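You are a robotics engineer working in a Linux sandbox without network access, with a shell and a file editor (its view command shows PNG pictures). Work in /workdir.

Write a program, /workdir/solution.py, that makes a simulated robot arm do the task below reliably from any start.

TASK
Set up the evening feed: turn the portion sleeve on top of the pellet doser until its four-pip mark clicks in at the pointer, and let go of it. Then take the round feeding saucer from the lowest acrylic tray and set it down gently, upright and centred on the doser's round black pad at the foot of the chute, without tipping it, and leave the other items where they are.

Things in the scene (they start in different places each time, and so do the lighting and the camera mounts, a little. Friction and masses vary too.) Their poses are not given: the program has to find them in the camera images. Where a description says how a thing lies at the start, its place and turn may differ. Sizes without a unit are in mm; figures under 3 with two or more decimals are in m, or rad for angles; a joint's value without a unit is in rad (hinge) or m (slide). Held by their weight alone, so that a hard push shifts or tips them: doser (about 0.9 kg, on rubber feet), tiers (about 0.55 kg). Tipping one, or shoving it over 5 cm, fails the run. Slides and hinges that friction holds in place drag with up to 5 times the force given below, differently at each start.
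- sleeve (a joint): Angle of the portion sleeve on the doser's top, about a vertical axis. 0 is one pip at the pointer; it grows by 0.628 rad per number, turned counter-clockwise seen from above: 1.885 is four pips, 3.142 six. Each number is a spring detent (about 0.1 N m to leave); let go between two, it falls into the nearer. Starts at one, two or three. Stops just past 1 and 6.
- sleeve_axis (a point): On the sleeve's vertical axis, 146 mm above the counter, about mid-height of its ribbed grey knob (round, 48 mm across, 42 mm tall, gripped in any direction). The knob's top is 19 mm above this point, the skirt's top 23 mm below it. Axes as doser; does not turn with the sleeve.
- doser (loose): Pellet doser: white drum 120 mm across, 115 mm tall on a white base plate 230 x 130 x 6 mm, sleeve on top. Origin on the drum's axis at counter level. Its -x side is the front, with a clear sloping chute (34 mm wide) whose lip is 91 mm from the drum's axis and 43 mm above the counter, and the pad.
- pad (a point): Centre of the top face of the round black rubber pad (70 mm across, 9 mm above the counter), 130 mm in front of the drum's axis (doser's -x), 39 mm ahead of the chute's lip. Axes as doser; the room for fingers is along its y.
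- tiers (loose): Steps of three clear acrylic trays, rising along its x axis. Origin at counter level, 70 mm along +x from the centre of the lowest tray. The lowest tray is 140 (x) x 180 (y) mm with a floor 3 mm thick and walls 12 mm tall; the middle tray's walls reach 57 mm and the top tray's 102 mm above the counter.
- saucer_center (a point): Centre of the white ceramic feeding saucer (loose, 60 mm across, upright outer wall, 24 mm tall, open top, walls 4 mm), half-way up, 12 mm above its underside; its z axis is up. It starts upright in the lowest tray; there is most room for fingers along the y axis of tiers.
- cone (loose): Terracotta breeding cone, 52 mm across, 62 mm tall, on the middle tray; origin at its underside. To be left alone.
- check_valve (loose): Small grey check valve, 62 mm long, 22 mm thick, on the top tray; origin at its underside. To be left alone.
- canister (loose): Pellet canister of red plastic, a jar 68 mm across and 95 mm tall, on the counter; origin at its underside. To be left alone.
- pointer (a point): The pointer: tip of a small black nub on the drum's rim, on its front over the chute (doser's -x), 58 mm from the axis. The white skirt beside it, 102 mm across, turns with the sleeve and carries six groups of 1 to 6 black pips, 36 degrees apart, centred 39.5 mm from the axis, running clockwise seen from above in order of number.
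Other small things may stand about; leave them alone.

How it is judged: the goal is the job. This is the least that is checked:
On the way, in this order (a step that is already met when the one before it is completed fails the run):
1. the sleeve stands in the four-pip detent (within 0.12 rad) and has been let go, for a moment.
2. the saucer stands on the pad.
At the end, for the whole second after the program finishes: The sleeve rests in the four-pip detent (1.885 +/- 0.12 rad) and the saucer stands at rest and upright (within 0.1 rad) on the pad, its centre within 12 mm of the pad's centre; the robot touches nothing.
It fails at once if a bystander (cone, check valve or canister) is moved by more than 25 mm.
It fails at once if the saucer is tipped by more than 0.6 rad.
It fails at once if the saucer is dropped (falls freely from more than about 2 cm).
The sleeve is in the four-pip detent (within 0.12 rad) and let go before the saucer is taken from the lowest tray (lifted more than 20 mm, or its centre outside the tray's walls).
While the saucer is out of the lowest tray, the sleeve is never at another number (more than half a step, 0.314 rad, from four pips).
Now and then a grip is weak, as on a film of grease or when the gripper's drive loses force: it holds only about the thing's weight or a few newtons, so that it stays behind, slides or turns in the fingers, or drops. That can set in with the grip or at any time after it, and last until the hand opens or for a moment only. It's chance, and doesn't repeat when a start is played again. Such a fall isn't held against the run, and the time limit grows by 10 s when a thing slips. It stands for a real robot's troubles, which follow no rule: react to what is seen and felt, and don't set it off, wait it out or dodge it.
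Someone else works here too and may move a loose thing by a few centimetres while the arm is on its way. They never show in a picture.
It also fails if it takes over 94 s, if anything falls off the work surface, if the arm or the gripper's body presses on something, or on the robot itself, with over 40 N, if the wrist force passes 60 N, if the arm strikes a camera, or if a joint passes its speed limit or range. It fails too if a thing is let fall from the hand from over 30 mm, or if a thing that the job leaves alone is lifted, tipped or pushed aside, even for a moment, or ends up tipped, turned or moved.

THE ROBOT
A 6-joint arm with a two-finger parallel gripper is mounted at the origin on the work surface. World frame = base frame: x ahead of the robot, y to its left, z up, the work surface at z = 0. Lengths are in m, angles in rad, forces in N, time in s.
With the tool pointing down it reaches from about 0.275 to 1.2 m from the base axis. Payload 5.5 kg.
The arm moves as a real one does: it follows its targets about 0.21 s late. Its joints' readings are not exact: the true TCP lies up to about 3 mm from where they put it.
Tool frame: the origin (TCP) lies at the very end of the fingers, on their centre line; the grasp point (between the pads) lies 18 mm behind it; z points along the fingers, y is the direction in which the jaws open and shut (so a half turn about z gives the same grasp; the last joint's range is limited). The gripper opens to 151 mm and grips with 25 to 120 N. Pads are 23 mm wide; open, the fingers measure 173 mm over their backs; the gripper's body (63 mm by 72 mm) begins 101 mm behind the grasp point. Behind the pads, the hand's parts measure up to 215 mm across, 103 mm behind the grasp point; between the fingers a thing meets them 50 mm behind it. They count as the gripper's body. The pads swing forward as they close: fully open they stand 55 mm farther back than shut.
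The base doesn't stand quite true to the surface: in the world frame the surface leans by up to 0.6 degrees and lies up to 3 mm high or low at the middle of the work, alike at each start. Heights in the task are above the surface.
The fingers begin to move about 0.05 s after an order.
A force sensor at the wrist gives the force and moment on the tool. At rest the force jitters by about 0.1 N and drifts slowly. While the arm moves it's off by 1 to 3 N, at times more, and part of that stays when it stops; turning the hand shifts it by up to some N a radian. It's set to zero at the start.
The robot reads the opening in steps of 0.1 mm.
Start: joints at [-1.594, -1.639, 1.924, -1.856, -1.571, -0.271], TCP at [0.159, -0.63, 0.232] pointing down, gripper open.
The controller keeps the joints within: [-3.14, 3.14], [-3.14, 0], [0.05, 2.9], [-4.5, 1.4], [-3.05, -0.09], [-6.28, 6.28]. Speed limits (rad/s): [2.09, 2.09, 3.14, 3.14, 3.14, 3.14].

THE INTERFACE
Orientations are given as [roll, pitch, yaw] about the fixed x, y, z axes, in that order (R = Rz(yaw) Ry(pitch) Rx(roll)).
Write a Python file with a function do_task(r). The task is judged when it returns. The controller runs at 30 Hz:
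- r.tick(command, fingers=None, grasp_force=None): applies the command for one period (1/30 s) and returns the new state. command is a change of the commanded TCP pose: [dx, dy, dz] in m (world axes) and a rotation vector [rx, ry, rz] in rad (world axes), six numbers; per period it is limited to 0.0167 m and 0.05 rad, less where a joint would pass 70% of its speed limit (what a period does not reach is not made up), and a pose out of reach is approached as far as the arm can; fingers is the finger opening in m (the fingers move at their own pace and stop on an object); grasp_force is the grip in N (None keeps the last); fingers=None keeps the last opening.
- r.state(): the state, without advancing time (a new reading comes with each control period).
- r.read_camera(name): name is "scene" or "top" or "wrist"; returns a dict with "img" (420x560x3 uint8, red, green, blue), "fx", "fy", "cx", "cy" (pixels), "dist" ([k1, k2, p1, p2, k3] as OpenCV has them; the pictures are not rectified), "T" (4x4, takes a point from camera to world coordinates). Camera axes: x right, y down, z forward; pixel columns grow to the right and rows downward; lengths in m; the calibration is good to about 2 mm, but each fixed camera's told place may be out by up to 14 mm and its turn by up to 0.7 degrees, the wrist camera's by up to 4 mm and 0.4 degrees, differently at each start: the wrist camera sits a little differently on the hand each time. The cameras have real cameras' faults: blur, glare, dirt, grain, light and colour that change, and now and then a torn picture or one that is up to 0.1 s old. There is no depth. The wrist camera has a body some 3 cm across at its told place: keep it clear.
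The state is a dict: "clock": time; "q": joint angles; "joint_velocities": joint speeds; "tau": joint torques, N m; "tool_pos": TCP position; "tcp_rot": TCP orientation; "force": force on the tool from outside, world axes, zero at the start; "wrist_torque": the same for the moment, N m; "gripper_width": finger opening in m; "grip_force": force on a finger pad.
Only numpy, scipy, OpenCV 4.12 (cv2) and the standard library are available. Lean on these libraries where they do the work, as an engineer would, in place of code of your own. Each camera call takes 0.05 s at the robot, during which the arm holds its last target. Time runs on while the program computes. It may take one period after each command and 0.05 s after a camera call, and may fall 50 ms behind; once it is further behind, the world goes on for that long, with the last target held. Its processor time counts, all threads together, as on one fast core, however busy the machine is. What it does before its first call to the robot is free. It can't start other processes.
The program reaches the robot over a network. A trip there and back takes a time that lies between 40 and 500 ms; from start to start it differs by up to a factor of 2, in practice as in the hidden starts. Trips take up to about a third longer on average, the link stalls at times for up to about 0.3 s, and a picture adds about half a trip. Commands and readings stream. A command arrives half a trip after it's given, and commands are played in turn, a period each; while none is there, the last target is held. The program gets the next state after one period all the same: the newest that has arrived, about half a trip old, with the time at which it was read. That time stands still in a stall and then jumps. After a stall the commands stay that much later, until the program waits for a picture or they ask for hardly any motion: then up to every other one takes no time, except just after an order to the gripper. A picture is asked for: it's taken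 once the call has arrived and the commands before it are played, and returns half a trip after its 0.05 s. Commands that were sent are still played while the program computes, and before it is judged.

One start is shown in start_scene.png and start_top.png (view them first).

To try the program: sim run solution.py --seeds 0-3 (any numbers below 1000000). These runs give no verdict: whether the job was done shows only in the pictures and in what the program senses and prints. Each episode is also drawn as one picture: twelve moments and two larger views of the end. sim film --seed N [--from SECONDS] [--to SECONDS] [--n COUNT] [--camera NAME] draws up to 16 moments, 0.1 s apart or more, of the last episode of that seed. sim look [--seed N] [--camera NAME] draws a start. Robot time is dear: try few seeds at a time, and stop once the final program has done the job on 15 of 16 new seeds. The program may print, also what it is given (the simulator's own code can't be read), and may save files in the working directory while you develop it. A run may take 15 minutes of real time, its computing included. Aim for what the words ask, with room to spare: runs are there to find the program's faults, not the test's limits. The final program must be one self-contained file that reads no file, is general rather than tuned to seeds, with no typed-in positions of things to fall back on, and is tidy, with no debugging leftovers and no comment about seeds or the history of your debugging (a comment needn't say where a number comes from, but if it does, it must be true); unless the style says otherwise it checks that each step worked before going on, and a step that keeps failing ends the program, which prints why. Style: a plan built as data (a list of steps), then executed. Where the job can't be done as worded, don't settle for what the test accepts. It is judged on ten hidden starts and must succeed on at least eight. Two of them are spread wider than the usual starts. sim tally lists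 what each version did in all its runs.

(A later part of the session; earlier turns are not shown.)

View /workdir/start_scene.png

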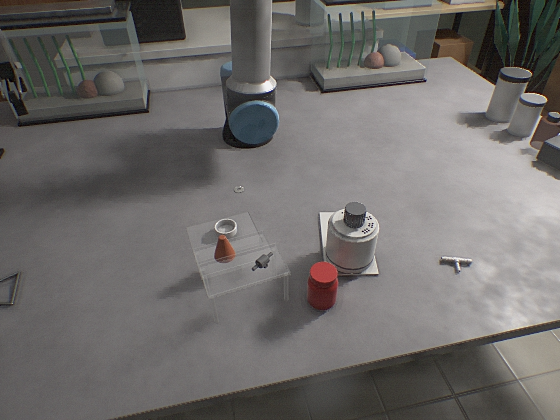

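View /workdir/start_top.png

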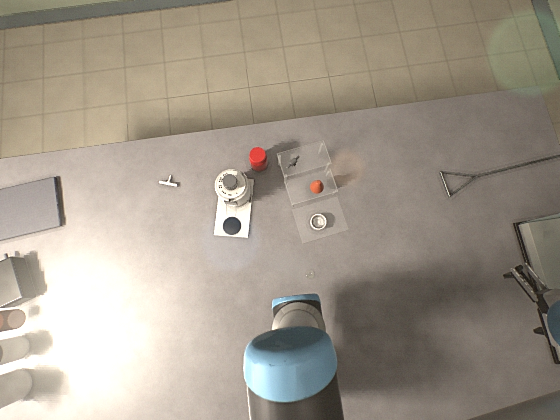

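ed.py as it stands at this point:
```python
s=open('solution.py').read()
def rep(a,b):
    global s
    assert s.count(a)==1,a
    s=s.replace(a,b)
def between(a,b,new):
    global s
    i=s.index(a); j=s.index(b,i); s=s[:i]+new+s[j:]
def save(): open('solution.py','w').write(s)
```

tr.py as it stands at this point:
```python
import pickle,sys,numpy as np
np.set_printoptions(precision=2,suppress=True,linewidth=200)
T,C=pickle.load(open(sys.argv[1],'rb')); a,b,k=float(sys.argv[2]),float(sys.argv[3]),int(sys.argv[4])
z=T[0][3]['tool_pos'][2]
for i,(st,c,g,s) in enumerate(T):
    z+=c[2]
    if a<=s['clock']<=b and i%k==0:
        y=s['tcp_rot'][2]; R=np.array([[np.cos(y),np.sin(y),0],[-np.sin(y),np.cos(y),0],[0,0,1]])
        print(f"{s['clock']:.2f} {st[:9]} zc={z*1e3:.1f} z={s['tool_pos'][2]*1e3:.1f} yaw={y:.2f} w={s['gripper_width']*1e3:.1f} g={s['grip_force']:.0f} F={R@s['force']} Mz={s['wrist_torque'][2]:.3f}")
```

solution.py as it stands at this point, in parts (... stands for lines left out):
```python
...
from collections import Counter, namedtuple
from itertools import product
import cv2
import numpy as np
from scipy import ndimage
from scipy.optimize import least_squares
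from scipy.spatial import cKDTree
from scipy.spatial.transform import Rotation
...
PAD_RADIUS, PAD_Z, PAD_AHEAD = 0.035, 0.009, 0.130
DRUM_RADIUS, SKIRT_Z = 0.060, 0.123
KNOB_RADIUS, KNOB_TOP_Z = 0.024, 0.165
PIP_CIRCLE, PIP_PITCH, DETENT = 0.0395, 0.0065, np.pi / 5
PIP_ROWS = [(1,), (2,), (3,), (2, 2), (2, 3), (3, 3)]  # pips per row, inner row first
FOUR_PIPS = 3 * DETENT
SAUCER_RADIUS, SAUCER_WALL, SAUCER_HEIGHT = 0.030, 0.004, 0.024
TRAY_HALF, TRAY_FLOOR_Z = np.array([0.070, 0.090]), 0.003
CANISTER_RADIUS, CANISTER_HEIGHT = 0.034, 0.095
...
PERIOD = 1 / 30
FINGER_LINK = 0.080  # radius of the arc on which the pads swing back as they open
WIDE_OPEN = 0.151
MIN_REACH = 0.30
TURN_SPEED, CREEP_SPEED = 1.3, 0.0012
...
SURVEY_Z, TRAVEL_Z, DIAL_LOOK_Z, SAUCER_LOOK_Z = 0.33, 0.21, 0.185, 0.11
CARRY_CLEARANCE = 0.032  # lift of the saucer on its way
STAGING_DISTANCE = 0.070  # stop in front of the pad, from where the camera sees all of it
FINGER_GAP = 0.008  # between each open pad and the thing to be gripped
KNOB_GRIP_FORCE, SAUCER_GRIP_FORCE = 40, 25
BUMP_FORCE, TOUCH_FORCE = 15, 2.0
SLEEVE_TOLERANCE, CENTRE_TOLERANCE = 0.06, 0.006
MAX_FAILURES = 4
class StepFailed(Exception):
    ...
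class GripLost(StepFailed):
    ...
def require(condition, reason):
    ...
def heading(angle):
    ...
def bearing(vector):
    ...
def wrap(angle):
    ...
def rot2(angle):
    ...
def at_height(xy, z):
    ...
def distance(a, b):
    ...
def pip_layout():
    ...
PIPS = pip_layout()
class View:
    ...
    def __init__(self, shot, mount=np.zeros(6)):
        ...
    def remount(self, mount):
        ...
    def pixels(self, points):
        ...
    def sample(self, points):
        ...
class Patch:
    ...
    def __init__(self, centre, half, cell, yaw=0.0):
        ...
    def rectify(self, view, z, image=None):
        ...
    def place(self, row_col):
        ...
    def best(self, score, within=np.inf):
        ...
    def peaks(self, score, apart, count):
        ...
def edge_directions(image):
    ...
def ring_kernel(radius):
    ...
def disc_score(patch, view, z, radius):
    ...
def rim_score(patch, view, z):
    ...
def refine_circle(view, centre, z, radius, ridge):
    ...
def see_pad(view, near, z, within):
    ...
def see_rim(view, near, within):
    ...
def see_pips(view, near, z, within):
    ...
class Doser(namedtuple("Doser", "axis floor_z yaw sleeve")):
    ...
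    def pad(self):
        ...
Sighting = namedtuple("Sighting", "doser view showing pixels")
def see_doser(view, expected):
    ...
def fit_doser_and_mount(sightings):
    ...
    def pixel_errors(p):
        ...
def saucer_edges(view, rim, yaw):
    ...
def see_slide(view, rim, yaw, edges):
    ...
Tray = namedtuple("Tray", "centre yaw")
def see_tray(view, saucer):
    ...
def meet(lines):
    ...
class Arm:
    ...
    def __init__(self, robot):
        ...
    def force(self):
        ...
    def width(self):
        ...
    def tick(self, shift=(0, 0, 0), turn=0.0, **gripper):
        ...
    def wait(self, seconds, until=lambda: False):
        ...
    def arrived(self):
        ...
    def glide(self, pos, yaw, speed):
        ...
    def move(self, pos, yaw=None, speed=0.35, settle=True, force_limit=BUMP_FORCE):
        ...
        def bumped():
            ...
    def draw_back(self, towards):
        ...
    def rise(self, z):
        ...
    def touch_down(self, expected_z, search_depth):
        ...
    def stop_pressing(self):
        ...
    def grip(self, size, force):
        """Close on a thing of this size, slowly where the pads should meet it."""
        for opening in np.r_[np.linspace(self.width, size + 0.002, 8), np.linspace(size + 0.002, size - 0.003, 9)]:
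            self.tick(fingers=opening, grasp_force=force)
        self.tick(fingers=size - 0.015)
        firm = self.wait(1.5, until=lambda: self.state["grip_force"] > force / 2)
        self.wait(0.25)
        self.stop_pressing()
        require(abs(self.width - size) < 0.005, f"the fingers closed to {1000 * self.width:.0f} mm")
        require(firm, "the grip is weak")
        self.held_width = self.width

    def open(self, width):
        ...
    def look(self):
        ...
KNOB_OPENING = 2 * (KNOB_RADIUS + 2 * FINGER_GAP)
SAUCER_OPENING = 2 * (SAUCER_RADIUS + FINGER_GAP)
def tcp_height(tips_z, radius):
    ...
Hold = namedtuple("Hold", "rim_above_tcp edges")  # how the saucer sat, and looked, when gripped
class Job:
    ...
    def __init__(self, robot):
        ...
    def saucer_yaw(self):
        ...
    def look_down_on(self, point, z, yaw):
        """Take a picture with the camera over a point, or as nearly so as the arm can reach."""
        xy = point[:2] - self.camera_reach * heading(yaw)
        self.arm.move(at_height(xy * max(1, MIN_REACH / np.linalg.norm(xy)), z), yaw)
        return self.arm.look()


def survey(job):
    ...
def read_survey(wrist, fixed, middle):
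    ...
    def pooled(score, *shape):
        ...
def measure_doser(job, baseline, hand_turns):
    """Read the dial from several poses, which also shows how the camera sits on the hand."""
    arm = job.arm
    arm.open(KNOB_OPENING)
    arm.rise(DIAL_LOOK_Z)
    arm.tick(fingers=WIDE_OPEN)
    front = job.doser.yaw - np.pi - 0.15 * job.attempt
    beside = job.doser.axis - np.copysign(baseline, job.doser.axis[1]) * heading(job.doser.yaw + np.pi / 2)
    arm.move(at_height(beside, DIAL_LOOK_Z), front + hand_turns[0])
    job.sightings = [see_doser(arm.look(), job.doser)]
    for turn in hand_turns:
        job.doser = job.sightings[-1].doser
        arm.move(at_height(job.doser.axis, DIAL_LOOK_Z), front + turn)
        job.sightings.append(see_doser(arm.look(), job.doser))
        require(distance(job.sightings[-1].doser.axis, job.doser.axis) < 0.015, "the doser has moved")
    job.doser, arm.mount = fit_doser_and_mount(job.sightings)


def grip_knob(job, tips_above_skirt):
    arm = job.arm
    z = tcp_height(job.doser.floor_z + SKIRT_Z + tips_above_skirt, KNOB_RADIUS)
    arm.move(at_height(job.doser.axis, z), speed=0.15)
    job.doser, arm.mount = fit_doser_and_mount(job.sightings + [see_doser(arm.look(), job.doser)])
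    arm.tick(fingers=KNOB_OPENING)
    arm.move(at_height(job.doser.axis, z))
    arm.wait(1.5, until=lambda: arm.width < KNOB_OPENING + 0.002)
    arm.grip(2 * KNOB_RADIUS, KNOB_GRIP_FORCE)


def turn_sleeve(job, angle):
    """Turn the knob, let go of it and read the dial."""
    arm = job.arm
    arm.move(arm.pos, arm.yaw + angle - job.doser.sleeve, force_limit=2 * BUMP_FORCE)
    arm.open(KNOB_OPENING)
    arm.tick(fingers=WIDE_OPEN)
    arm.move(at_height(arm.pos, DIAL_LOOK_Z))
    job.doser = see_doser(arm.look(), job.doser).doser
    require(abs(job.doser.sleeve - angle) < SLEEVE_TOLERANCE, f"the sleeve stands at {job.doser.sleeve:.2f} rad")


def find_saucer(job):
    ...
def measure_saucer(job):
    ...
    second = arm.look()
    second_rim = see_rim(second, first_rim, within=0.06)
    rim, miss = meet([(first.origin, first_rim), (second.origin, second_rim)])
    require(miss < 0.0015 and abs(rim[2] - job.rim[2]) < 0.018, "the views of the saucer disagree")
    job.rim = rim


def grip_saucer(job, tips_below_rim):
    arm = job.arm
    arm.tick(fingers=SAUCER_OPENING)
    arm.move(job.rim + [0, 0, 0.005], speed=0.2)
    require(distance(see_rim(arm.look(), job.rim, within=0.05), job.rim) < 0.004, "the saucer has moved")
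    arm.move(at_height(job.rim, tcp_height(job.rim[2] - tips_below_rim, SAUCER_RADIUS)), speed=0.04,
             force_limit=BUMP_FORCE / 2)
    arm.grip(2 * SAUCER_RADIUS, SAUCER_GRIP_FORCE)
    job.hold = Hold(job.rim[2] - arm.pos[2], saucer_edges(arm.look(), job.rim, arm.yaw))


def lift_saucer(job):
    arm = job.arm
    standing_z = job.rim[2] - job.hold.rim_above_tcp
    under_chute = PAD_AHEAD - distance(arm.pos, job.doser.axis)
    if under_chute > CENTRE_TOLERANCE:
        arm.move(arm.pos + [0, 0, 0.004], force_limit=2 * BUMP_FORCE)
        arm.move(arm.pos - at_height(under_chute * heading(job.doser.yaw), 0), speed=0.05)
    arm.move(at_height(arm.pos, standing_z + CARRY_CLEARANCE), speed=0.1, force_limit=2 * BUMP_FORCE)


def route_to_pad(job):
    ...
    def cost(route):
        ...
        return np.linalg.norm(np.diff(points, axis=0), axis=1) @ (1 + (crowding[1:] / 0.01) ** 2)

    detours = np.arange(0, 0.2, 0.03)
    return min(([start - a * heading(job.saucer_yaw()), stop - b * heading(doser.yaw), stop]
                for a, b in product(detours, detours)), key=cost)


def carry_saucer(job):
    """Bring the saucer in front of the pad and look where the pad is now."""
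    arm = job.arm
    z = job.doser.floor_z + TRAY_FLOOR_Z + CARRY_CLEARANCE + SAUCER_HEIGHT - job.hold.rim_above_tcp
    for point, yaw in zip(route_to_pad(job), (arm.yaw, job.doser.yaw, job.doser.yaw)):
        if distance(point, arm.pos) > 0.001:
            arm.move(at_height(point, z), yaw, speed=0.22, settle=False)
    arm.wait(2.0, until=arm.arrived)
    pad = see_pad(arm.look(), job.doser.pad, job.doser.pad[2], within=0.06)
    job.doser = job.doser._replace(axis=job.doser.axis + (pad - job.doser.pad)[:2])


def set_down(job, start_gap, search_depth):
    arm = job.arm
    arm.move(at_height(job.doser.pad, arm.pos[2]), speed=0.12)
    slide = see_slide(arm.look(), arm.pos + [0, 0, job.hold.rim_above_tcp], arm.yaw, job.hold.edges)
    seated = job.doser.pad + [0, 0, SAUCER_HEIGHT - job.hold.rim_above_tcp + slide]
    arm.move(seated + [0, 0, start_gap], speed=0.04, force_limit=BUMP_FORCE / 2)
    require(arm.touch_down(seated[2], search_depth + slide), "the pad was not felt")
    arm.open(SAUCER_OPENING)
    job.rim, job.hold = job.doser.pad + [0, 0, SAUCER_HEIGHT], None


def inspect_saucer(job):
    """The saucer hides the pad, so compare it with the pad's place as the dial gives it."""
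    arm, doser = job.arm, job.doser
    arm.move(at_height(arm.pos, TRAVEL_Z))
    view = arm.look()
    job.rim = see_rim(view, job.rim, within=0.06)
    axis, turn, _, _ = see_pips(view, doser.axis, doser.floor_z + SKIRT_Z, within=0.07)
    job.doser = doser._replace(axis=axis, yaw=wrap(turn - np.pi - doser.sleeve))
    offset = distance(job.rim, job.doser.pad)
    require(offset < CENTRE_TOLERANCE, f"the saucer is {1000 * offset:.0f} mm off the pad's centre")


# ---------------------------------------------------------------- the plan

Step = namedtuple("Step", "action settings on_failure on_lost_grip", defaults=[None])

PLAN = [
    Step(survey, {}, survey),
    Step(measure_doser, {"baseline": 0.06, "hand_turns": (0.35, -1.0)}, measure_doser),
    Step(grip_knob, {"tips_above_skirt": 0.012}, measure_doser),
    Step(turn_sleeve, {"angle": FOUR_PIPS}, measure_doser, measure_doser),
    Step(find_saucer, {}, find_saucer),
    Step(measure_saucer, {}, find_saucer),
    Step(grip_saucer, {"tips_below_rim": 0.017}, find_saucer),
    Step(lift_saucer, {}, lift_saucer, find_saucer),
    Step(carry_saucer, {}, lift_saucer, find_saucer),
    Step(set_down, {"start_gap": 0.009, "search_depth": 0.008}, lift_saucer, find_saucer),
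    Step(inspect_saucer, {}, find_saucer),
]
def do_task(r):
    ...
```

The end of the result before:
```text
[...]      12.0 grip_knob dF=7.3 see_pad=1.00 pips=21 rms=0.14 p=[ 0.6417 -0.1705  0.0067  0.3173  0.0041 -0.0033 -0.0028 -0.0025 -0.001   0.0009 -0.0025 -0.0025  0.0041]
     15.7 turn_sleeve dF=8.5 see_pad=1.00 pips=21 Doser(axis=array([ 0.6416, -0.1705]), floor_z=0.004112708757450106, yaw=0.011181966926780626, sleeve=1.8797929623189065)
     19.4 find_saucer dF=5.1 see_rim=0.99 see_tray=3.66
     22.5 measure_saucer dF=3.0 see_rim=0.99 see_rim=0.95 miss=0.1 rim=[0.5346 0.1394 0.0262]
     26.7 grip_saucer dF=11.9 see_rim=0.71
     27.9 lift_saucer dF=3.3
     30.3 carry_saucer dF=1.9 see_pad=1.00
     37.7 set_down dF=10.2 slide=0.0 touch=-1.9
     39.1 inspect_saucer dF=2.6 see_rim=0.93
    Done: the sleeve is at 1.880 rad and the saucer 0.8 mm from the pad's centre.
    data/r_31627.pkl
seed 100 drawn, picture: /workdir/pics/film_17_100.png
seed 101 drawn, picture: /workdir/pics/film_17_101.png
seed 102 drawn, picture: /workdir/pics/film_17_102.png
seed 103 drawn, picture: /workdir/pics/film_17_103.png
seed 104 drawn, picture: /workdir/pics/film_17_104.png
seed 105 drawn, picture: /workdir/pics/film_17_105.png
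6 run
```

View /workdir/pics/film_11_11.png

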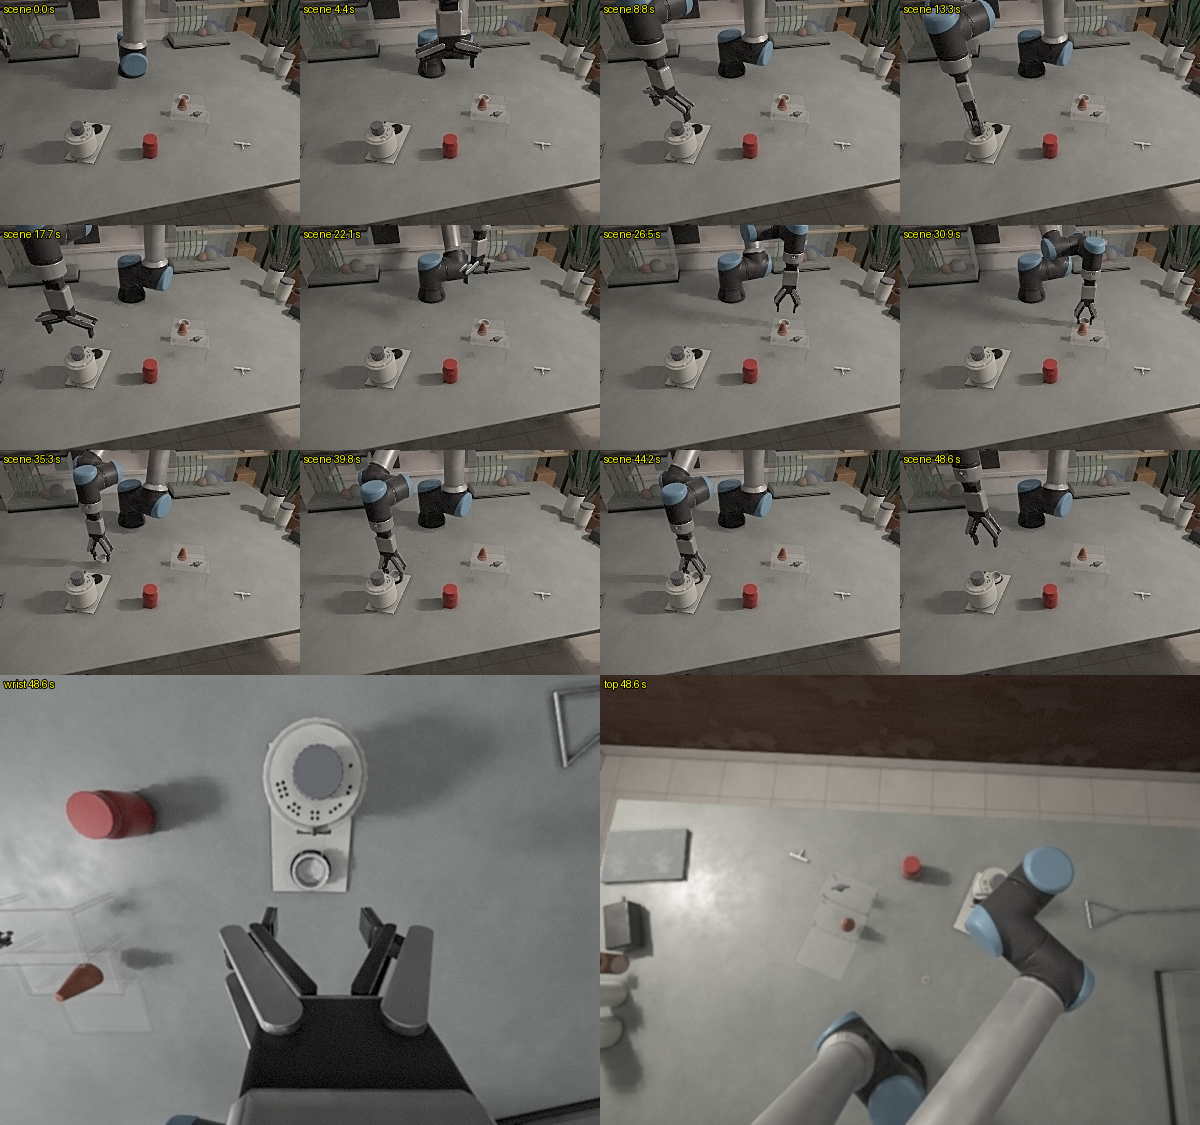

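```bash
cd /workdir; cat > e3.py <<'E'
from ed import *
rep("job.doser.axis - np.copysign(baseline, job.doser.axis[1]) * heading","job.doser.axis + baseline * heading")
save()
E
python3 e3.py; cat > inj.py <<'E'

_t=_R.tick; _n=Counter()
def _tick(s,c,**k):
    _n[s.step]+=1; n=_n[s.step]
    mode=int(abs(s.c[0][2]['T'][0,3])*1e5)==33509
    if s.step=='turn_sleeve' and n==8: k['fingers']=0.056
    if mode and s.step=='lift_saucer':
        if n==1: k['fingers']=0.064
        if n==24: k['fingers']=0.045
    if not mode and s.step=='carry_saucer':
        if n==32: k['fingers']=0.064
        if n==40: k['fingers']=0.045
    return _t(s,c,**k)
_R.tick=_tick
E
cat solution.py tail.py inj.py > dev_inject.py; sim run dev_inject.py --seeds 100,103 | cut -c1-200
```

```text
seed 100: ran (68.65 s, 1.54 s of it while the program computed)
  peaks (forces smoothed over 0.04 s; joint_speed as a share of its limit): {'wrist_N': 12.03, 'joint_speed': 0.56}
  printed:
      3.4 survey dF=4.0 read_survey=2.76
      9.3 measure_doser dF=2.3 see_pad=1.00 pips=21 see_pad=0.99 pips=19 see_pad=1.00 pips=21 rms=0.10 p=[ 0.5541 -0.1811 -0.3598  1.2497  0.0033  0.0019 -0.0024  0.0003 -0.0034  0.0003  0.0004 -0.000
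     12.9 grip_knob dF=8.1 see_pad=1.00 pips=20 rms=0.11 p=[ 0.5541 -0.1811 -0.3611  1.251   0.0034 -0.0014 -0.0039  0.0006 -0.0042  0.0003 -0.0023 -0.0016 -0.006 ]
     15.7 turn_sleeve dF=11.4 see_pad=1.00 pips=18 Doser(axis=array([ 0.5541, -0.1811]), floor_z=0.003425207043240856, yaw=-0.35239924298378894, sleeve=1.252249845865843)
    15.7 s: turn_sleeve failed: the sleeve stands at 1.25 rad
     21.2 measure_doser dF=2.4 see_pad=1.00 pips=21 see_pad=1.00 pips=19 see_pad=1.00 pips=21 rms=0.10 p=[ 0.554  -0.1811 -0.3552  1.253   0.0033 -0.0003 -0.0017  0.0001 -0.0035  0.0003  0.0004 -0.000
     24.8 grip_knob dF=6.9 see_pad=1.00 pips=21 rms=0.10 p=[ 0.554  -0.1811 -0.3563  1.2542  0.0034 -0.0026 -0.0027  0.0003 -0.0039  0.0003 -0.0011 -0.0008 -0.0045]
     27.7 turn_sleeve dF=7.7 see_pad=1.00 pips=21 Doser(axis=array([ 0.554, -0.181]), floor_z=0.0034053613630309803, yaw=-0.354178184443363, sleeve=1.881689582554058)
     32.8 find_saucer dF=4.4 see_rim=0.99 see_tray=3.79
     36.2 measure_saucer dF=2.5 see_rim=0.98 see_rim=0.96 miss=0.0 rim=[0.4644 0.2968 0.0245]
     40.9 grip_saucer dF=10.2 see_rim=0.68
     42.3 lift_saucer dF=2.4
     42.3 carry_saucer dF=0.2
    42.3 s: carry_saucer failed: the grip was lost
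     45.2 find_saucer dF=2.8 see_rim=0.99 see_tray=3.74
     48.5 measure_saucer dF=2.6 see_rim=0.99 see_rim=0.99 miss=0.0 rim=[0.4644 0.2976 0.0245]
     52.8 grip_saucer dF=9.8 see_rim=0.69
     54.3 lift_saucer dF=3.5
     57.6 carry_saucer dF=2.3 see_pad=0.99
     65.3 set_down dF=13.5 slide=0.0 touch=-1.8
     66.8 inspect_saucer dF=2.6 see_rim=0.93
    Done: the sleeve is at 1.882 rad and the saucer 0.7 mm from the pad's centre.
    data/r_33509.pkl
seed 103: ran (71.49 s, 1.38 s of it while the program computed)
  peaks (forces smoothed over 0.04 s; joint_speed as a share of its limit): {'wrist_N': 11.78, 'joint_speed': 0.64}; upsets: ['doser was moved 18 mm at 5.0 s']
  printed:
      3.4 survey dF=3.8 read_survey=3.19
      9.4 measure_doser dF=2.7 see_pad=1.00 pips=21 see_pad=1.00 pips=17 see_pad=1.00 pips=21 rms=0.14 p=[ 0.552   0.17    0.2897  0.6273  0.0007 -0.0009  0.0008 -0.0019 -0.0027 -0.0004  0.0007 -0.000
     12.7 grip_knob dF=7.0 see_pad=1.00 pips=21 rms=0.13 p=[ 0.5519  0.17    0.2897  0.627   0.0008 -0.0018 -0.0006 -0.0017 -0.0034 -0.0004 -0.0012 -0.0007 -0.004 ]
     15.9 turn_sleeve dF=8.6 see_pad=1.00 pips=17 Doser(axis=array([0.5519, 0.1698]), floor_z=0.0007710436668624321, yaw=0.29879022189571464, sleeve=0.6313191093053927)
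    15.9 s: turn_sleeve failed: the sleeve stands at 0.63 rad
     20.7 measure_doser dF=2.3 see_pad=1.00 pips=20 see_pad=1.00 pips=17 see_pad=1.00 pips=21 rms=0.17 p=[ 0.5518  0.1699  0.2956  0.6312  0.001  -0.0012  0.     -0.002  -0.0029 -0.0003  0.0004 -0.000
     23.9 grip_knob dF=7.7 see_pad=1.00 pips=21 rms=0.15 p=[ 0.5518  0.1699  0.2953  0.6311  0.0009 -0.002  -0.     -0.0018 -0.0029 -0.0003  0.0003 -0.0007 -0.0024]
     27.1 turn_sleeve dF=8.4 see_pad=1.00 pips=21 Doser(axis=array([0.5516, 0.1698]), floor_z=0.0009308962440277508, yaw=0.29799118218991394, sleeve=1.8813097239470755)
     30.4 find_saucer dF=2.7 see_rim=0.99 see_tray=3.64
     33.3 measure_saucer dF=2.8 see_rim=0.99 see_rim=0.99 miss=0.1 rim=[ 0.3809 -0.2035  0.029 ]
     37.2 grip_saucer dF=8.1 see_rim=0.95
     38.2 lift_saucer dF=1.1
    38.2 s: lift_saucer failed: the grip was lost
     40.7 find_saucer dF=2.9 see_rim=0.99 see_tray=3.65
     43.6 measure_saucer dF=2.9 see_rim=0.99 see_rim=0.96 miss=0.1 rim=[ 0.382  -0.1962  0.0291]
     47.9 grip_saucer dF=5.7 see_rim=0.95
     49.4 lift_saucer dF=3.0
     51.0 carry_saucer dF=1.9
    51.0 s: carry_saucer failed: the grip was lost
     53.7 find_saucer dF=3.4 see_rim=0.72
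     56.5 measure_saucer dF=2.6 see_rim=0.95 see_rim=0.86 miss=0.2 rim=[ 0.3516 -0.1305  0.0341]
     60.3 grip_saucer dF=8.0 see_rim=0.80
     61.7 lift_saucer dF=5.4
     63.6 carry_saucer dF=2.2 see_pad=1.00
     68.2 set_down dF=13.9 slide=0.0 touch=4.2
     69.8 inspect_saucer dF=2.3 see_rim=0.96
    Done: the sleeve is at 1.881 rad and the saucer 4.6 mm from the pad's centre.
    data/r_32575.pkl
seed 100 drawn, picture: /workdir/pics/film_19_100.png
seed 103 drawn, picture: /workdir/pics/film_19_103.png
2 run
```

```bash
cd /workdir; python3 tr.py data/r_32575.pkl 36.2 38.8 2; f=$(sim film --seed 103 --from 36.2 --to 38.8 --n 8 --camera wrist | awk '/picture/{print $NF}'); cp $f a.png;  f=$(sim film --seed 103 --from 50 --to 70 --n 12 --camera wrist | awk '/picture/{print $NF}'); cp $f b.png
```

View /workdir/a.png

View /workdir/b.png

```text
36.21 grip_sauc zc=6.2 z=7.5 yaw=-0.07 w=76.1 g=0 F=[-0.88  1.52 -0.37] Mz=-0.007
36.27 grip_sauc zc=6.2 z=6.9 yaw=-0.07 w=76.1 g=0 F=[-0.78  1.42 -0.32] Mz=-0.004
36.33 grip_sauc zc=6.2 z=6.6 yaw=-0.07 w=76.1 g=0 F=[-0.92  1.47 -0.05] Mz=0.000
36.41 grip_sauc zc=6.2 z=6.4 yaw=-0.07 w=76.1 g=0 F=[-0.8   1.63 -0.08] Mz=-0.004
36.47 grip_sauc zc=6.2 z=6.3 yaw=-0.07 w=76.1 g=0 F=[-0.79  1.61 -0.09] Mz=-0.003
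36.54 grip_sauc zc=6.2 z=6.2 yaw=-0.07 w=72.4 g=0 F=[-0.83  1.41 -0.13] Mz=-0.007
36.60 grip_sauc zc=6.2 z=6.2 yaw=-0.07 w=68.5 g=0 F=[-0.77  1.63 -0.32] Mz=-0.002
36.67 grip_sauc zc=6.2 z=6.2 yaw=-0.07 w=64.2 g=0 F=[-0.79  1.52 -0.25] Mz=-0.005
36.73 grip_sauc zc=6.2 z=6.2 yaw=-0.07 w=62.0 g=0 F=[-0.75  1.43 -0.16] Mz=-0.006
36.81 grip_sauc zc=6.2 z=6.2 yaw=-0.07 w=60.8 g=0 F=[-0.83  1.61 -0.27] Mz=-0.008
36.87 grip_sauc zc=6.2 z=6.2 yaw=-0.07 w=59.8 g=5 F=[-1.71  2.41  5.22] Mz=0.000
36.93 grip_sauc zc=6.2 z=6.4 yaw=-0.07 w=58.9 g=21 F=[-1.52  2.64  7.49] Mz=0.006
37.01 grip_sauc zc=6.2 z=6.5 yaw=-0.07 w=58.8 g=25 F=[-1.37  2.49  6.67] Mz=0.005
37.06 grip_sauc zc=6.2 z=6.5 yaw=-0.07 w=58.8 g=25 F=[-1.49  2.4   6.58] Mz=0.002
37.06 grip_sauc zc=6.2 z=6.5 yaw=-0.07 w=58.8 g=25 F=[-1.49  2.4   6.58] Mz=0.002
37.20 grip_sauc zc=6.2 z=6.2 yaw=-0.07 w=58.3 g=5 F=[-0.58  1.37  0.27] Mz=0.010
37.52 lift_sauc zc=6.3 z=6.2 yaw=-0.07 w=58.3 g=4 F=[-0.56  1.47 -0.19] Mz=0.001
37.59 lift_sauc zc=7.0 z=6.2 yaw=-0.07 w=58.3 g=4 F=[-0.59  1.48 -0.2 ] Mz=0.008
37.65 lift_sauc zc=9.7 z=6.2 yaw=-0.07 w=58.3 g=4 F=[-0.54  1.5  -0.33] Mz=0.006
37.73 lift_sauc zc=14.5 z=6.3 yaw=-0.07 w=58.3 g=3 F=[-0.65  1.56 -0.59] Mz=0.006
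37.79 lift_sauc zc=20.6 z=6.6 yaw=-0.07 w=58.3 g=3 F=[-0.74  1.51 -0.99] Mz=-0.002
37.85 lift_sauc zc=27.0 z=7.6 yaw=-0.07 w=58.3 g=3 F=[-0.44  1.47 -1.05] Mz=0.001
37.92 lift_sauc zc=32.6 z=9.9 yaw=-0.07 w=58.3 g=3 F=[-0.72  1.69 -0.84] Mz=0.005
37.99 lift_sauc zc=36.4 z=14.0 yaw=-0.07 w=58.3 g=3 F=[-0.76  1.58 -1.24] Mz=0.001
38.05 lift_sauc zc=38.0 z=18.2 yaw=-0.07 w=58.3 g=2 F=[-0.46  1.64 -0.76] Mz=-0.001
38.12 lift_sauc zc=38.2 z=23.3 yaw=-0.07 w=58.2 g=3 F=[-0.58  1.49 -0.29] Mz=0.001
38.18 lift_sauc zc=38.2 z=28.1 yaw=-0.07 w=49.3 g=0 F=[-1.1   1.48 -0.  ] Mz=-0.004
38.25 find_sauc zc=38.2 z=31.9 yaw=-0.07 w=45.0 g=0 F=[-0.98  1.68  0.34] Mz=0.006
38.30 find_sauc zc=38.2 z=34.0 yaw=-0.07 w=45.0 g=0 F=[-0.84  1.53 -0.02] Mz=-0.005
38.38 find_sauc zc=38.2 z=36.1 yaw=-0.07 w=48.8 g=0 F=[-0.98  1.78 -0.03] Mz=0.003
38.45 find_sauc zc=38.2 z=37.1 yaw=-0.07 w=59.3 g=0 F=[-0.74  1.49  0.01] Mz=-0.004
38.52 find_sauc zc=38.2 z=37.6 yaw=-0.07 w=71.3 g=0 F=[-0.73  1.47 -0.17] Mz=-0.005
38.58 find_sauc zc=38.4 z=37.9 yaw=-0.07 w=75.9 g=0 F=[-0.68  1.34 -0.3 ] Mz=0.001
38.65 find_sauc zc=41.1 z=38.0 yaw=-0.07 w=75.9 g=0 F=[-0.64  1.56 -0.22] Mz=-0.000
38.71 find_sauc zc=50.5 z=38.1 yaw=-0.07 w=75.9 g=0 F=[-0.65  1.43 -0.4 ] Mz=0.000
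38.77 find_sauc zc=67.8 z=38.2 yaw=-0.07 w=75.9 g=0 F=[-0.65  1.54 -0.51] Mz=0.002
```

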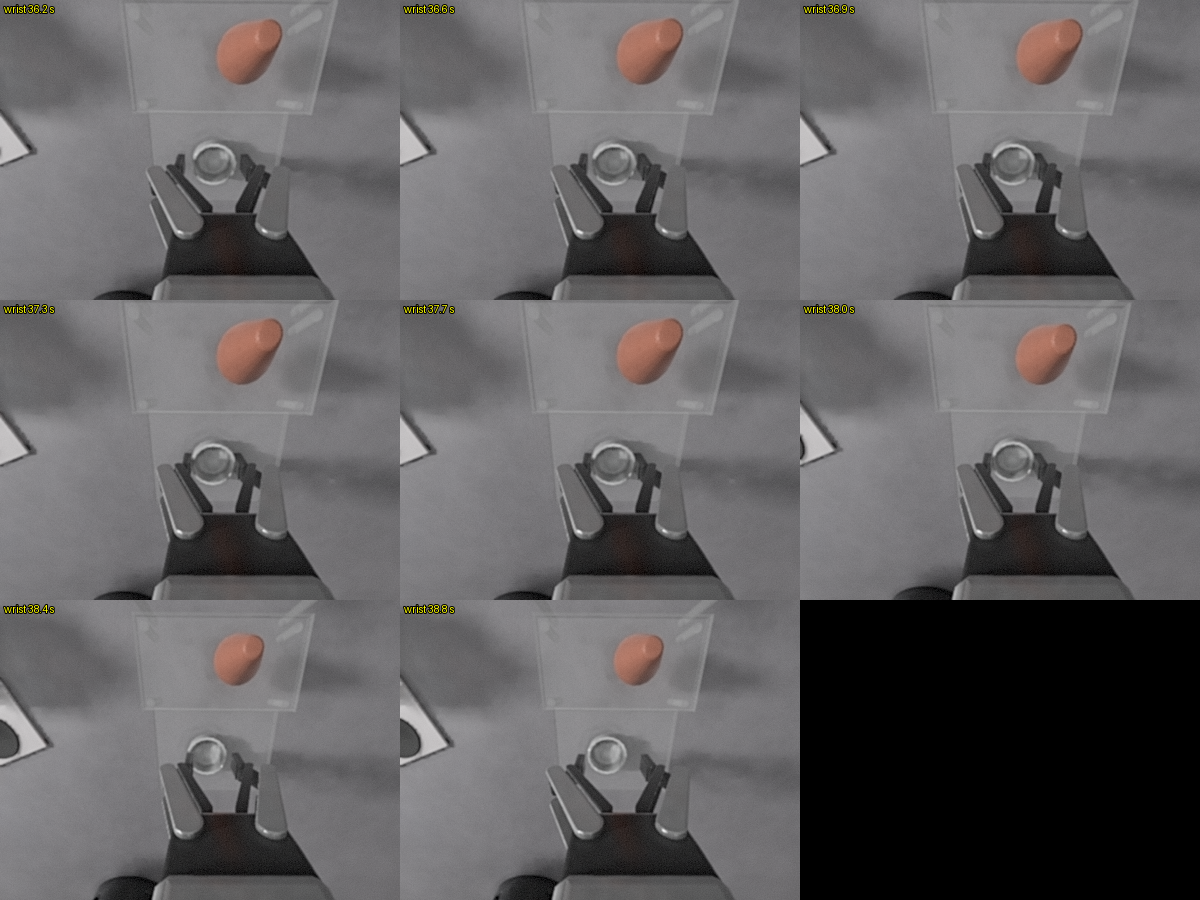

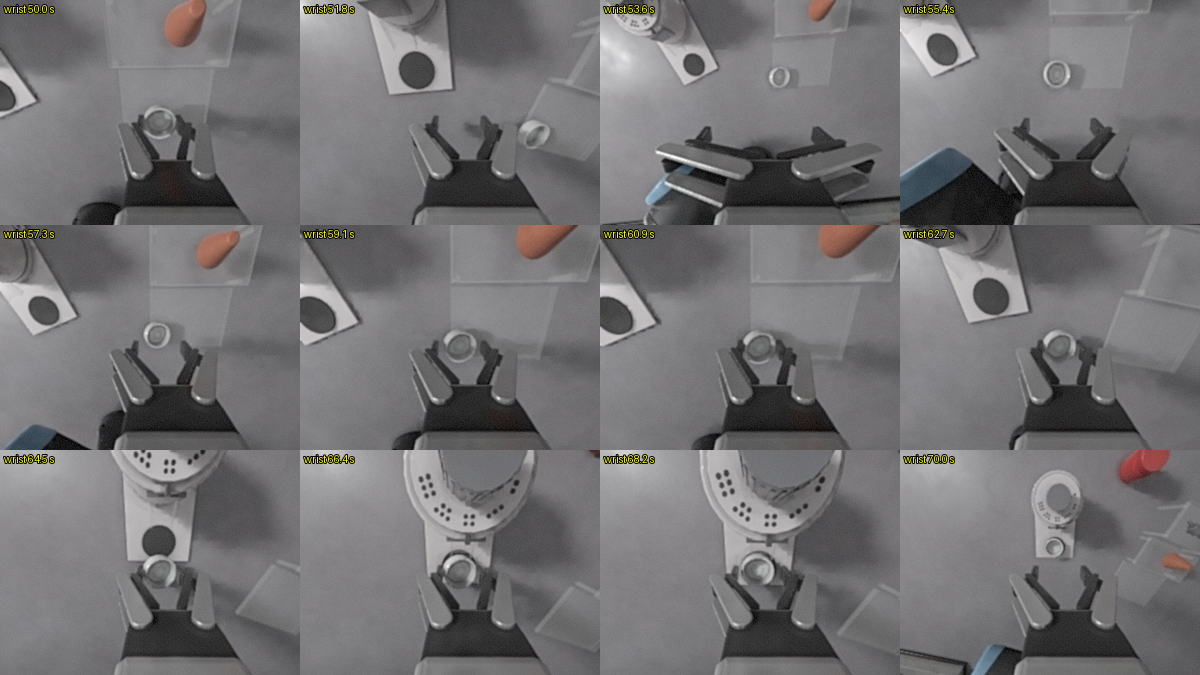

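```bash
cd /workdir; cat > e4.py <<'E'
from ed import *
rep("        firm = self.wait(1.5","        self.wait(1.5")
rep('require(firm, "the grip is weak")','require(self.state["grip_force"] > force / 2, "the grip is weak")')
rep('''        xy = point[:2] - self.camera_reach * heading(yaw)
        self.arm.move(at_height(xy * max(1, MIN_REACH / np.linalg.norm(xy)), z), yaw)
''','''        swings = sorted(np.linspace(-2, 2, 21), key=abs)
        places = point[:2] - self.camera_reach * heading(yaw + np.array(swings))
        place = max(places, key=lambda xy: min(np.linalg.norm(xy), MIN_REACH))
        self.arm.move(at_height(place, z), yaw)
''')
rep('''        for opening in np.r_[np.linspace(self.width, size + 0.002, 8), np.linspace(size + 0.002, size - 0.003, 9)]:
''','''        for opening in np.interp(range(17), [0, 7, 16], [self.width, size + 0.002, size - 0.003]):
''')
rep('''def grip_knob(job, tips_above_skirt):
''','''def grip_knob(job, tips_above_skirt):
    """Go down around the knob, centre on it once more from there, and grip."""
''')
rep('''def grip_saucer(job, tips_below_rim):
''','''def grip_saucer(job, tips_below_rim):
    """Stop just over the rim to see that the saucer is still there, then grip its outer wall."""
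''')
rep('''def lift_saucer(job):
''','''def lift_saucer(job):
    """Lift the saucer, first drawing it out if it stands under the chute."""
''')
rep('''def set_down(job, start_gap, search_depth):
''','''def set_down(job, start_gap, search_depth):
    """Lower the saucer over the pad, and let go only once the pad is felt."""
''')
save()
E
python3 e4.py; awk 'length>115' solution.py; wc -l solution.py; sed -n '/- the steps/,$p' solution.py; sim run solution.py --seeds 200-205
```

```text
728 solution.py
# ---------------------------------------------------------------- the steps

KNOB_OPENING = 2 * (KNOB_RADIUS + 2 * FINGER_GAP)
SAUCER_OPENING = 2 * (SAUCER_RADIUS + FINGER_GAP)


def tcp_height(tips_z, radius):
    """The TCP's height that puts the fingertips at tips_z when they hold a thing of this radius."""
    return tips_z - (FINGER_LINK - np.sqrt(FINGER_LINK ** 2 - radius ** 2))


Hold = namedtuple("Hold", "rim_above_tcp edges")  # how the saucer sat, and looked, when gripped


class Job:
    """The arm and what is known about the scene so far."""

    def __init__(self, robot):
        self.arm = Arm(robot)
        self.attempt = 0  # how often the running step has failed before
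        self.camera_reach = None  # how far the wrist camera stands out along the hand's yaw
        self.doser = None
        self.sightings = []
        self.canister = None
        self.saucer_guesses = []
        self.tray = None
        self.rim = None  # centre of the saucer's rim where it last stood
        self.hold = None  # while the saucer is in the hand

    def saucer_yaw(self):
        """The hand's yaw that gives the fingers room beside the nearer of tiers and doser."""
        by_doser = distance(self.rim, self.doser.pad) < distance(self.rim, self.tray.centre)
        return self.doser.yaw if by_doser else self.tray.yaw

    def look_down_on(self, point, z, yaw):
        """Take a picture with the camera over a point, or as nearly so as the arm can reach."""
        swings = sorted(np.linspace(-2, 2, 21), key=abs)
        places = point[:2] - self.camera_reach * heading(yaw + np.array(swings))
        place = max(places, key=lambda xy: min(np.linalg.norm(xy), MIN_REACH))
        self.arm.move(at_height(place, z), yaw)
        return self.arm.look()


def survey(job):
    """Find the things roughly, pooling the fixed cameras and a view from high above."""
    arm = job.arm
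    fixed = [View(arm.robot.read_camera(name)) for name in ("top", "scene")]
    arm.rise(TRAVEL_Z)
    arm.tick(fingers=WIDE_OPEN)
    ahead = np.array([np.hypot(*arm.pos[:2]), 0.0])
    arm.move(at_height(ahead + [0, 0.12 * np.sin(2 * job.attempt)], SURVEY_Z), -np.pi, speed=0.42)
    wrist = arm.look()
    job.camera_reach = (wrist.origin - arm.pos)[:2] @ heading(arm.yaw)
    job.doser, job.saucer_guesses, job.canister = read_survey(wrist, fixed, ahead)


def read_survey(wrist, fixed, middle):
    """The doser, the likeliest places of the saucer and the canister's place."""
    patch = Patch(middle, 0.56, 0.0025)
    places = patch.place(np.moveaxis(np.indices((patch.size, patch.size)), 0, -1))
    reachable = np.linalg.norm(places, axis=2) > MIN_REACH
    slack = np.ones((17, 17), np.uint8)  # the fixed cameras' poses are only roughly known

    def pooled(score, *shape):
        support = sum(cv2.dilate(score(patch, view, *shape), slack) for view in fixed)
        return (score(patch, wrist, *shape) + support / len(fixed)) * reachable

    pads, knobs = pooled(disc_score, PAD_Z, PAD_RADIUS), pooled(disc_score, KNOB_TOP_Z, KNOB_RADIUS)
    pairs = []
    for pad in patch.peaks(pads, apart=0.03, count=5):
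        spacing = np.linalg.norm(places - pad, axis=2)
        axis, score = patch.best(knobs * (abs(spacing - PAD_AHEAD) < 0.008))
        pairs.append((score + pads.flat[spacing.argmin()], axis, pad))
    score, axis, pad = max(pairs, key=lambda pair: pair[0])
    require(score > 1.5, "the doser is not in sight")

    rim_z = TRAY_FLOOR_Z + SAUCER_HEIGHT
    rims = pooled(rim_score, rim_z) * (np.linalg.norm(places - (axis + pad) / 2, axis=2) > PAD_AHEAD)
    red, green, _ = np.moveaxis(wrist.rgb, 2, 0)
    redness = patch.rectify(wrist, CANISTER_HEIGHT / 2, (red - green) / (red + green + 20))
    canister, _ = patch.best(cv2.GaussianBlur(redness, (0, 0), 0.025 / patch.cell))
    return Doser(axis, 0.0, bearing(axis - pad), None), at_height(patch.peaks(rims, 0.05, 2), rim_z), canister


def measure_doser(job, baseline, hand_turns):
    """Read the dial from several poses, which also shows how the camera sits on the hand."""
    arm = job.arm
    arm.open(KNOB_OPENING)
    arm.rise(DIAL_LOOK_Z)
    arm.tick(fingers=WIDE_OPEN)
    front = job.doser.yaw - np.pi - 0.15 * job.attempt
    beside = job.doser.axis + baseline * heading(job.doser.yaw + np.pi / 2)
    arm.move(at_height(beside, DIAL_LOOK_Z), front + hand_turns[0])
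    job.sightings = [see_doser(arm.look(), job.doser)]
    for turn in hand_turns:
        job.doser = job.sightings[-1].doser
        arm.move(at_height(job.doser.axis, DIAL_LOOK_Z), front + turn)
        job.sightings.append(see_doser(arm.look(), job.doser))
        require(distance(job.sightings[-1].doser.axis, job.doser.axis) < 0.015, "the doser has moved")
    job.doser, arm.mount = fit_doser_and_mount(job.sightings)


def grip_knob(job, tips_above_skirt):
    """Go down around the knob, centre on it once more from there, and grip."""
    arm = job.arm
    z = tcp_height(job.doser.floor_z + SKIRT_Z + tips_above_skirt, KNOB_RADIUS)
    arm.move(at_height(job.doser.axis, z), speed=0.15)
    job.doser, arm.mount = fit_doser_and_mount(job.sightings + [see_doser(arm.look(), job.doser)])
    arm.tick(fingers=KNOB_OPENING)
    arm.move(at_height(job.doser.axis, z))
    arm.wait(1.5, until=lambda: arm.width < KNOB_OPENING + 0.002)
    arm.grip(2 * KNOB_RADIUS, KNOB_GRIP_FORCE)


def turn_sleeve(job, angle):
    """Turn the knob, let go of it and read the dial."""
    arm = job.arm
    arm.move(arm.pos, arm.yaw + angle - job.doser.sleeve, force_limit=2 * BUMP_FORCE)
    arm.open(KNOB_OPENING)
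    arm.tick(fingers=WIDE_OPEN)
    arm.move(at_height(arm.pos, DIAL_LOOK_Z))
    job.doser = see_doser(arm.look(), job.doser).doser
    require(abs(job.doser.sleeve - angle) < SLEEVE_TOLERANCE, f"the sleeve stands at {job.doser.sleeve:.2f} rad")


def find_saucer(job):
    """Look down on where the saucer should be: the survey's guess, or where the hand left it."""
    arm = job.arm
    if job.hold is not None:
        job.rim, job.hold = at_height(arm.state["tool_pos"], job.rim[2]), None
    arm.open(SAUCER_OPENING)
    arm.rise(TRAVEL_Z)
    arm.tick(fingers=WIDE_OPEN)
    guess = job.saucer_guesses[job.attempt % 2] if job.rim is None else job.rim
    aside = 0.06 * heading(2.0 * job.attempt) * (job.attempt > 0)
    view = job.look_down_on(guess[:2] + aside, TRAVEL_Z, bearing(guess))
    job.rim = see_rim(view, guess, within=0.15)
    if job.tray is None or distance(job.rim, job.tray.centre) < TRAY_HALF.min():
        job.tray = see_tray(view, job.rim)


def measure_saucer(job):
    """Fix the rim's centre, height included, from two viewpoints."""
    arm = job.arm
    arm.tick(fingers=SAUCER_OPENING + 0.03)
    first = job.look_down_on(job.rim, SAUCER_LOOK_Z, job.saucer_yaw())
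    first_rim = see_rim(first, job.rim, within=0.06)
    arm.move(at_height(first_rim, SAUCER_LOOK_Z))
    second = arm.look()
    second_rim = see_rim(second, first_rim, within=0.06)
    rim, miss = meet([(first.origin, first_rim), (second.origin, second_rim)])
    require(miss < 0.0015 and abs(rim[2] - job.rim[2]) < 0.018, "the views of the saucer disagree")
    job.rim = rim


def grip_saucer(job, tips_below_rim):
    """Stop just over the rim to see that the saucer is still there, then grip its outer wall."""
    arm = job.arm
    arm.tick(fingers=SAUCER_OPENING)
    arm.move(job.rim + [0, 0, 0.005], speed=0.2)
    require(distance(see_rim(arm.look(), job.rim, within=0.05), job.rim) < 0.004, "the saucer has moved")
    arm.move(at_height(job.rim, tcp_height(job.rim[2] - tips_below_rim, SAUCER_RADIUS)), speed=0.04,
             force_limit=BUMP_FORCE / 2)
    arm.grip(2 * SAUCER_RADIUS, SAUCER_GRIP_FORCE)
    job.hold = Hold(job.rim[2] - arm.pos[2], saucer_edges(arm.look(), job.rim, arm.yaw))


def lift_saucer(job):
    """Lift the saucer, first drawing it out if it stands under the chute."""
    arm = job.arm
    standing_z = job.rim[2] - job.hold.rim_above_tcp
    under_chute = PAD_AHEAD - distance(arm.pos, job.doser.axis)
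    if under_chute > CENTRE_TOLERANCE:
        arm.move(arm.pos + [0, 0, 0.004], force_limit=2 * BUMP_FORCE)
        arm.move(arm.pos - at_height(under_chute * heading(job.doser.yaw), 0), speed=0.05)
    arm.move(at_height(arm.pos, standing_z + CARRY_CLEARANCE), speed=0.1, force_limit=2 * BUMP_FORCE)


def route_to_pad(job):
    """Waypoints to the stop before the pad that pass in front of the tall things."""
    tray, doser, start = job.tray, job.doser, job.arm.pos[:2]
    circle = heading(np.linspace(0, 2 * np.pi, 24))
    upper_trays = np.array(list(product(np.linspace(1, 4, 15), np.linspace(-1, 1, 13)))) * TRAY_HALF
    obstacles = cKDTree(np.vstack([tray.centre + upper_trays @ rot2(tray.yaw).T,
                                   doser.axis + DRUM_RADIUS * circle,
                                   doser.pad[:2] + PAD_RADIUS * heading(doser.yaw),
                                   job.canister + CANISTER_RADIUS * circle]))
    stop = doser.pad[:2] - STAGING_DISTANCE * heading(doser.yaw)

    def cost(route):
        points = np.vstack([np.linspace(a, b, 25) for a, b in zip([start, *route], route)])
        crowding = np.maximum(0.09 - obstacles.query(points)[0], 0)
        crowding += np.maximum(MIN_REACH - np.linalg.norm(points, axis=1), 0)
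        return np.linalg.norm(np.diff(points, axis=0), axis=1) @ (1 + (crowding[1:] / 0.01) ** 2)

    detours = np.arange(0, 0.2, 0.03)
    return min(([start - a * heading(job.saucer_yaw()), stop - b * heading(doser.yaw), stop]
                for a, b in product(detours, detours)), key=cost)


def carry_saucer(job):
    """Bring the saucer in front of the pad and look where the pad is now."""
    arm = job.arm
    z = job.doser.floor_z + TRAY_FLOOR_Z + CARRY_CLEARANCE + SAUCER_HEIGHT - job.hold.rim_above_tcp
    for point, yaw in zip(route_to_pad(job), (arm.yaw, job.doser.yaw, job.doser.yaw)):
        if distance(point, arm.pos) > 0.001:
            arm.move(at_height(point, z), yaw, speed=0.22, settle=False)
    arm.wait(2.0, until=arm.arrived)
    pad = see_pad(arm.look(), job.doser.pad, job.doser.pad[2], within=0.06)
    job.doser = job.doser._replace(axis=job.doser.axis + (pad - job.doser.pad)[:2])


def set_down(job, start_gap, search_depth):
    """Lower the saucer over the pad, and let go only once the pad is felt."""
    arm = job.arm
    arm.move(at_height(job.doser.pad, arm.pos[2]), speed=0.12)
    slide = see_slide(arm.look(), arm.pos + [0, 0, job.hold.rim_above_tcp], arm.yaw, job.hold.edges)
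    seated = job.doser.pad + [0, 0, SAUCER_HEIGHT - job.hold.rim_above_tcp + slide]
    arm.move(seated + [0, 0, start_gap], speed=0.04, force_limit=BUMP_FORCE / 2)
    require(arm.touch_down(seated[2], search_depth + slide), "the pad was not felt")
    arm.open(SAUCER_OPENING)
    job.rim, job.hold = job.doser.pad + [0, 0, SAUCER_HEIGHT], None


def inspect_saucer(job):
    """The saucer hides the pad, so compare it with the pad's place as the dial gives it."""
    arm, doser = job.arm, job.doser
    arm.move(at_height(arm.pos, TRAVEL_Z))
    view = arm.look()
    job.rim = see_rim(view, job.rim, within=0.06)
    axis, turn, _, _ = see_pips(view, doser.axis, doser.floor_z + SKIRT_Z, within=0.07)
    job.doser = doser._replace(axis=axis, yaw=wrap(turn - np.pi - doser.sleeve))
    offset = distance(job.rim, job.doser.pad)
    require(offset < CENTRE_TOLERANCE, f"the saucer is {1000 * offset:.0f} mm off the pad's centre")


# ---------------------------------------------------------------- the plan

Step = namedtuple("Step", "action settings on_failure on_lost_grip", defaults=[None])

PLAN = [
    Step(survey, {}, survey),
    Step(measure_doser, {"baseline": 0.06, "hand_turns": (0.35, -1.0)}, measure_doser),
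    Step(grip_knob, {"tips_above_skirt": 0.012}, measure_doser),
    Step(turn_sleeve, {"angle": FOUR_PIPS}, measure_doser, measure_doser),
    Step(find_saucer, {}, find_saucer),
    Step(measure_saucer, {}, find_saucer),
    Step(grip_saucer, {"tips_below_rim": 0.017}, find_saucer),
    Step(lift_saucer, {}, lift_saucer, find_saucer),
    Step(carry_saucer, {}, lift_saucer, find_saucer),
    Step(set_down, {"start_gap": 0.009, "search_depth": 0.008}, lift_saucer, find_saucer),
    Step(inspect_saucer, {}, find_saucer),
]


def do_task(r):
    job, failures, index = Job(r), Counter(), 0
    actions = [step.action for step in PLAN]
    while index < len(PLAN):
        step = PLAN[index]
        job.attempt = failures[index]
        try:
            step.action(job, **step.settings)
            index += 1
        except StepFailed as reason:
            failures[index] += 1
            print(f"{job.arm.state['clock']:.1f} s: {step.action.__name__} failed: {reason}")
            if failures[index] == MAX_FAILURES:
                print(f"Giving up: {step.action.__name__} failed {MAX_FAILURES} times.")
                return
            index = actions.index(step.on_lost_grip if isinstance(reason, GripLost) else step.on_failure)
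    print(f"Done: the sleeve is at {job.doser.sleeve:.3f} rad and the saucer "
          f"{1000 * distance(job.rim, job.doser.pad):.1f} mm from the pad's centre.")
seed 200: ran (12.35 s, 0.33 s of it while the program computed)
  peaks (forces smoothed over 0.04 s; joint_speed as a share of its limit): {'wrist_N': 2.46, 'joint_speed': 0.55}
  printed:
    5.8 s: measure_doser failed: the pips are not in sight
    7.4 s: measure_doser failed: the pips are not in sight
    9.1 s: measure_doser failed: the pips are not in sight
    10.7 s: measure_doser failed: the pips are not in sight
    Giving up: measure_doser failed 4 times.
seed 201: ran (40.41 s, 0.41 s of it while the program computed)
  peaks (forces smoothed over 0.04 s; joint_speed as a share of its limit): {'wrist_N': 7.31, 'joint_speed': 0.56}
  printed:
    Done: the sleeve is at 1.881 rad and the saucer 1.1 mm from the pad's centre.
seed 202: ran (41.64 s, 0.43 s of it while the program computed)
  peaks (forces smoothed over 0.04 s; joint_speed as a share of its limit): {'wrist_N': 9.78, 'joint_speed': 0.56}
  printed:
    Done: the sleeve is at 1.879 rad and the saucer 0.9 mm from the pad's centre.
seed 203: ran (52.66 s, 0.88 s of it while the program computed)
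  peaks (forces smoothed over 0.04 s; joint_speed as a share of its limit): {'wrist_N': 5.87, 'joint_speed': 0.56}; upsets: ['doser was moved 23 mm at 6.7 s']
  printed:
    7.2 s: measure_doser failed: the doser has moved
    28.8 s: grip_saucer failed: the saucer is not in sight
    36.1 s: grip_saucer failed: the saucer is not in sight
    43.5 s: grip_saucer failed: the saucer is not in sight
    50.9 s: grip_saucer failed: the saucer is not in sight
    Giving up: grip_saucer failed 4 times.
seed 204: ran (39.83 s, 0.47 s of it while the program computed)
  peaks (forces smoothed over 0.04 s; joint_speed as a share of its limit): {'wrist_N': 7.84, 'joint_speed': 0.56}
  printed:
    Done: the sleeve is at 1.878 rad and the saucer 0.9 mm from the pad's centre.
seed 205: ran (45.05 s, 0.47 s of it while the program computed)
  peaks (forces smoothed over 0.04 s; joint_speed as a share of its limit): {'wrist_N': 9.1, 'joint_speed': 0.54}; upsets: ['doser was moved 21 mm at 5.1 s']
  printed:
    Done: the sleeve is at 1.882 rad and the saucer 1.5 mm from the pad's centre.
seed 200 drawn, picture: /workdir/pics/film_25_200.png
seed 201 drawn, picture: /workdir/pics/film_25_201.png
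seed 202 drawn, picture: /workdir/pics/film_25_202.png
seed 203 drawn, picture: /workdir/pics/film_25_203.png
seed 204 drawn, picture: /workdir/pics/film_25_204.png
seed 205 drawn, picture: /workdir/pics/film_25_205.png
6 run
```

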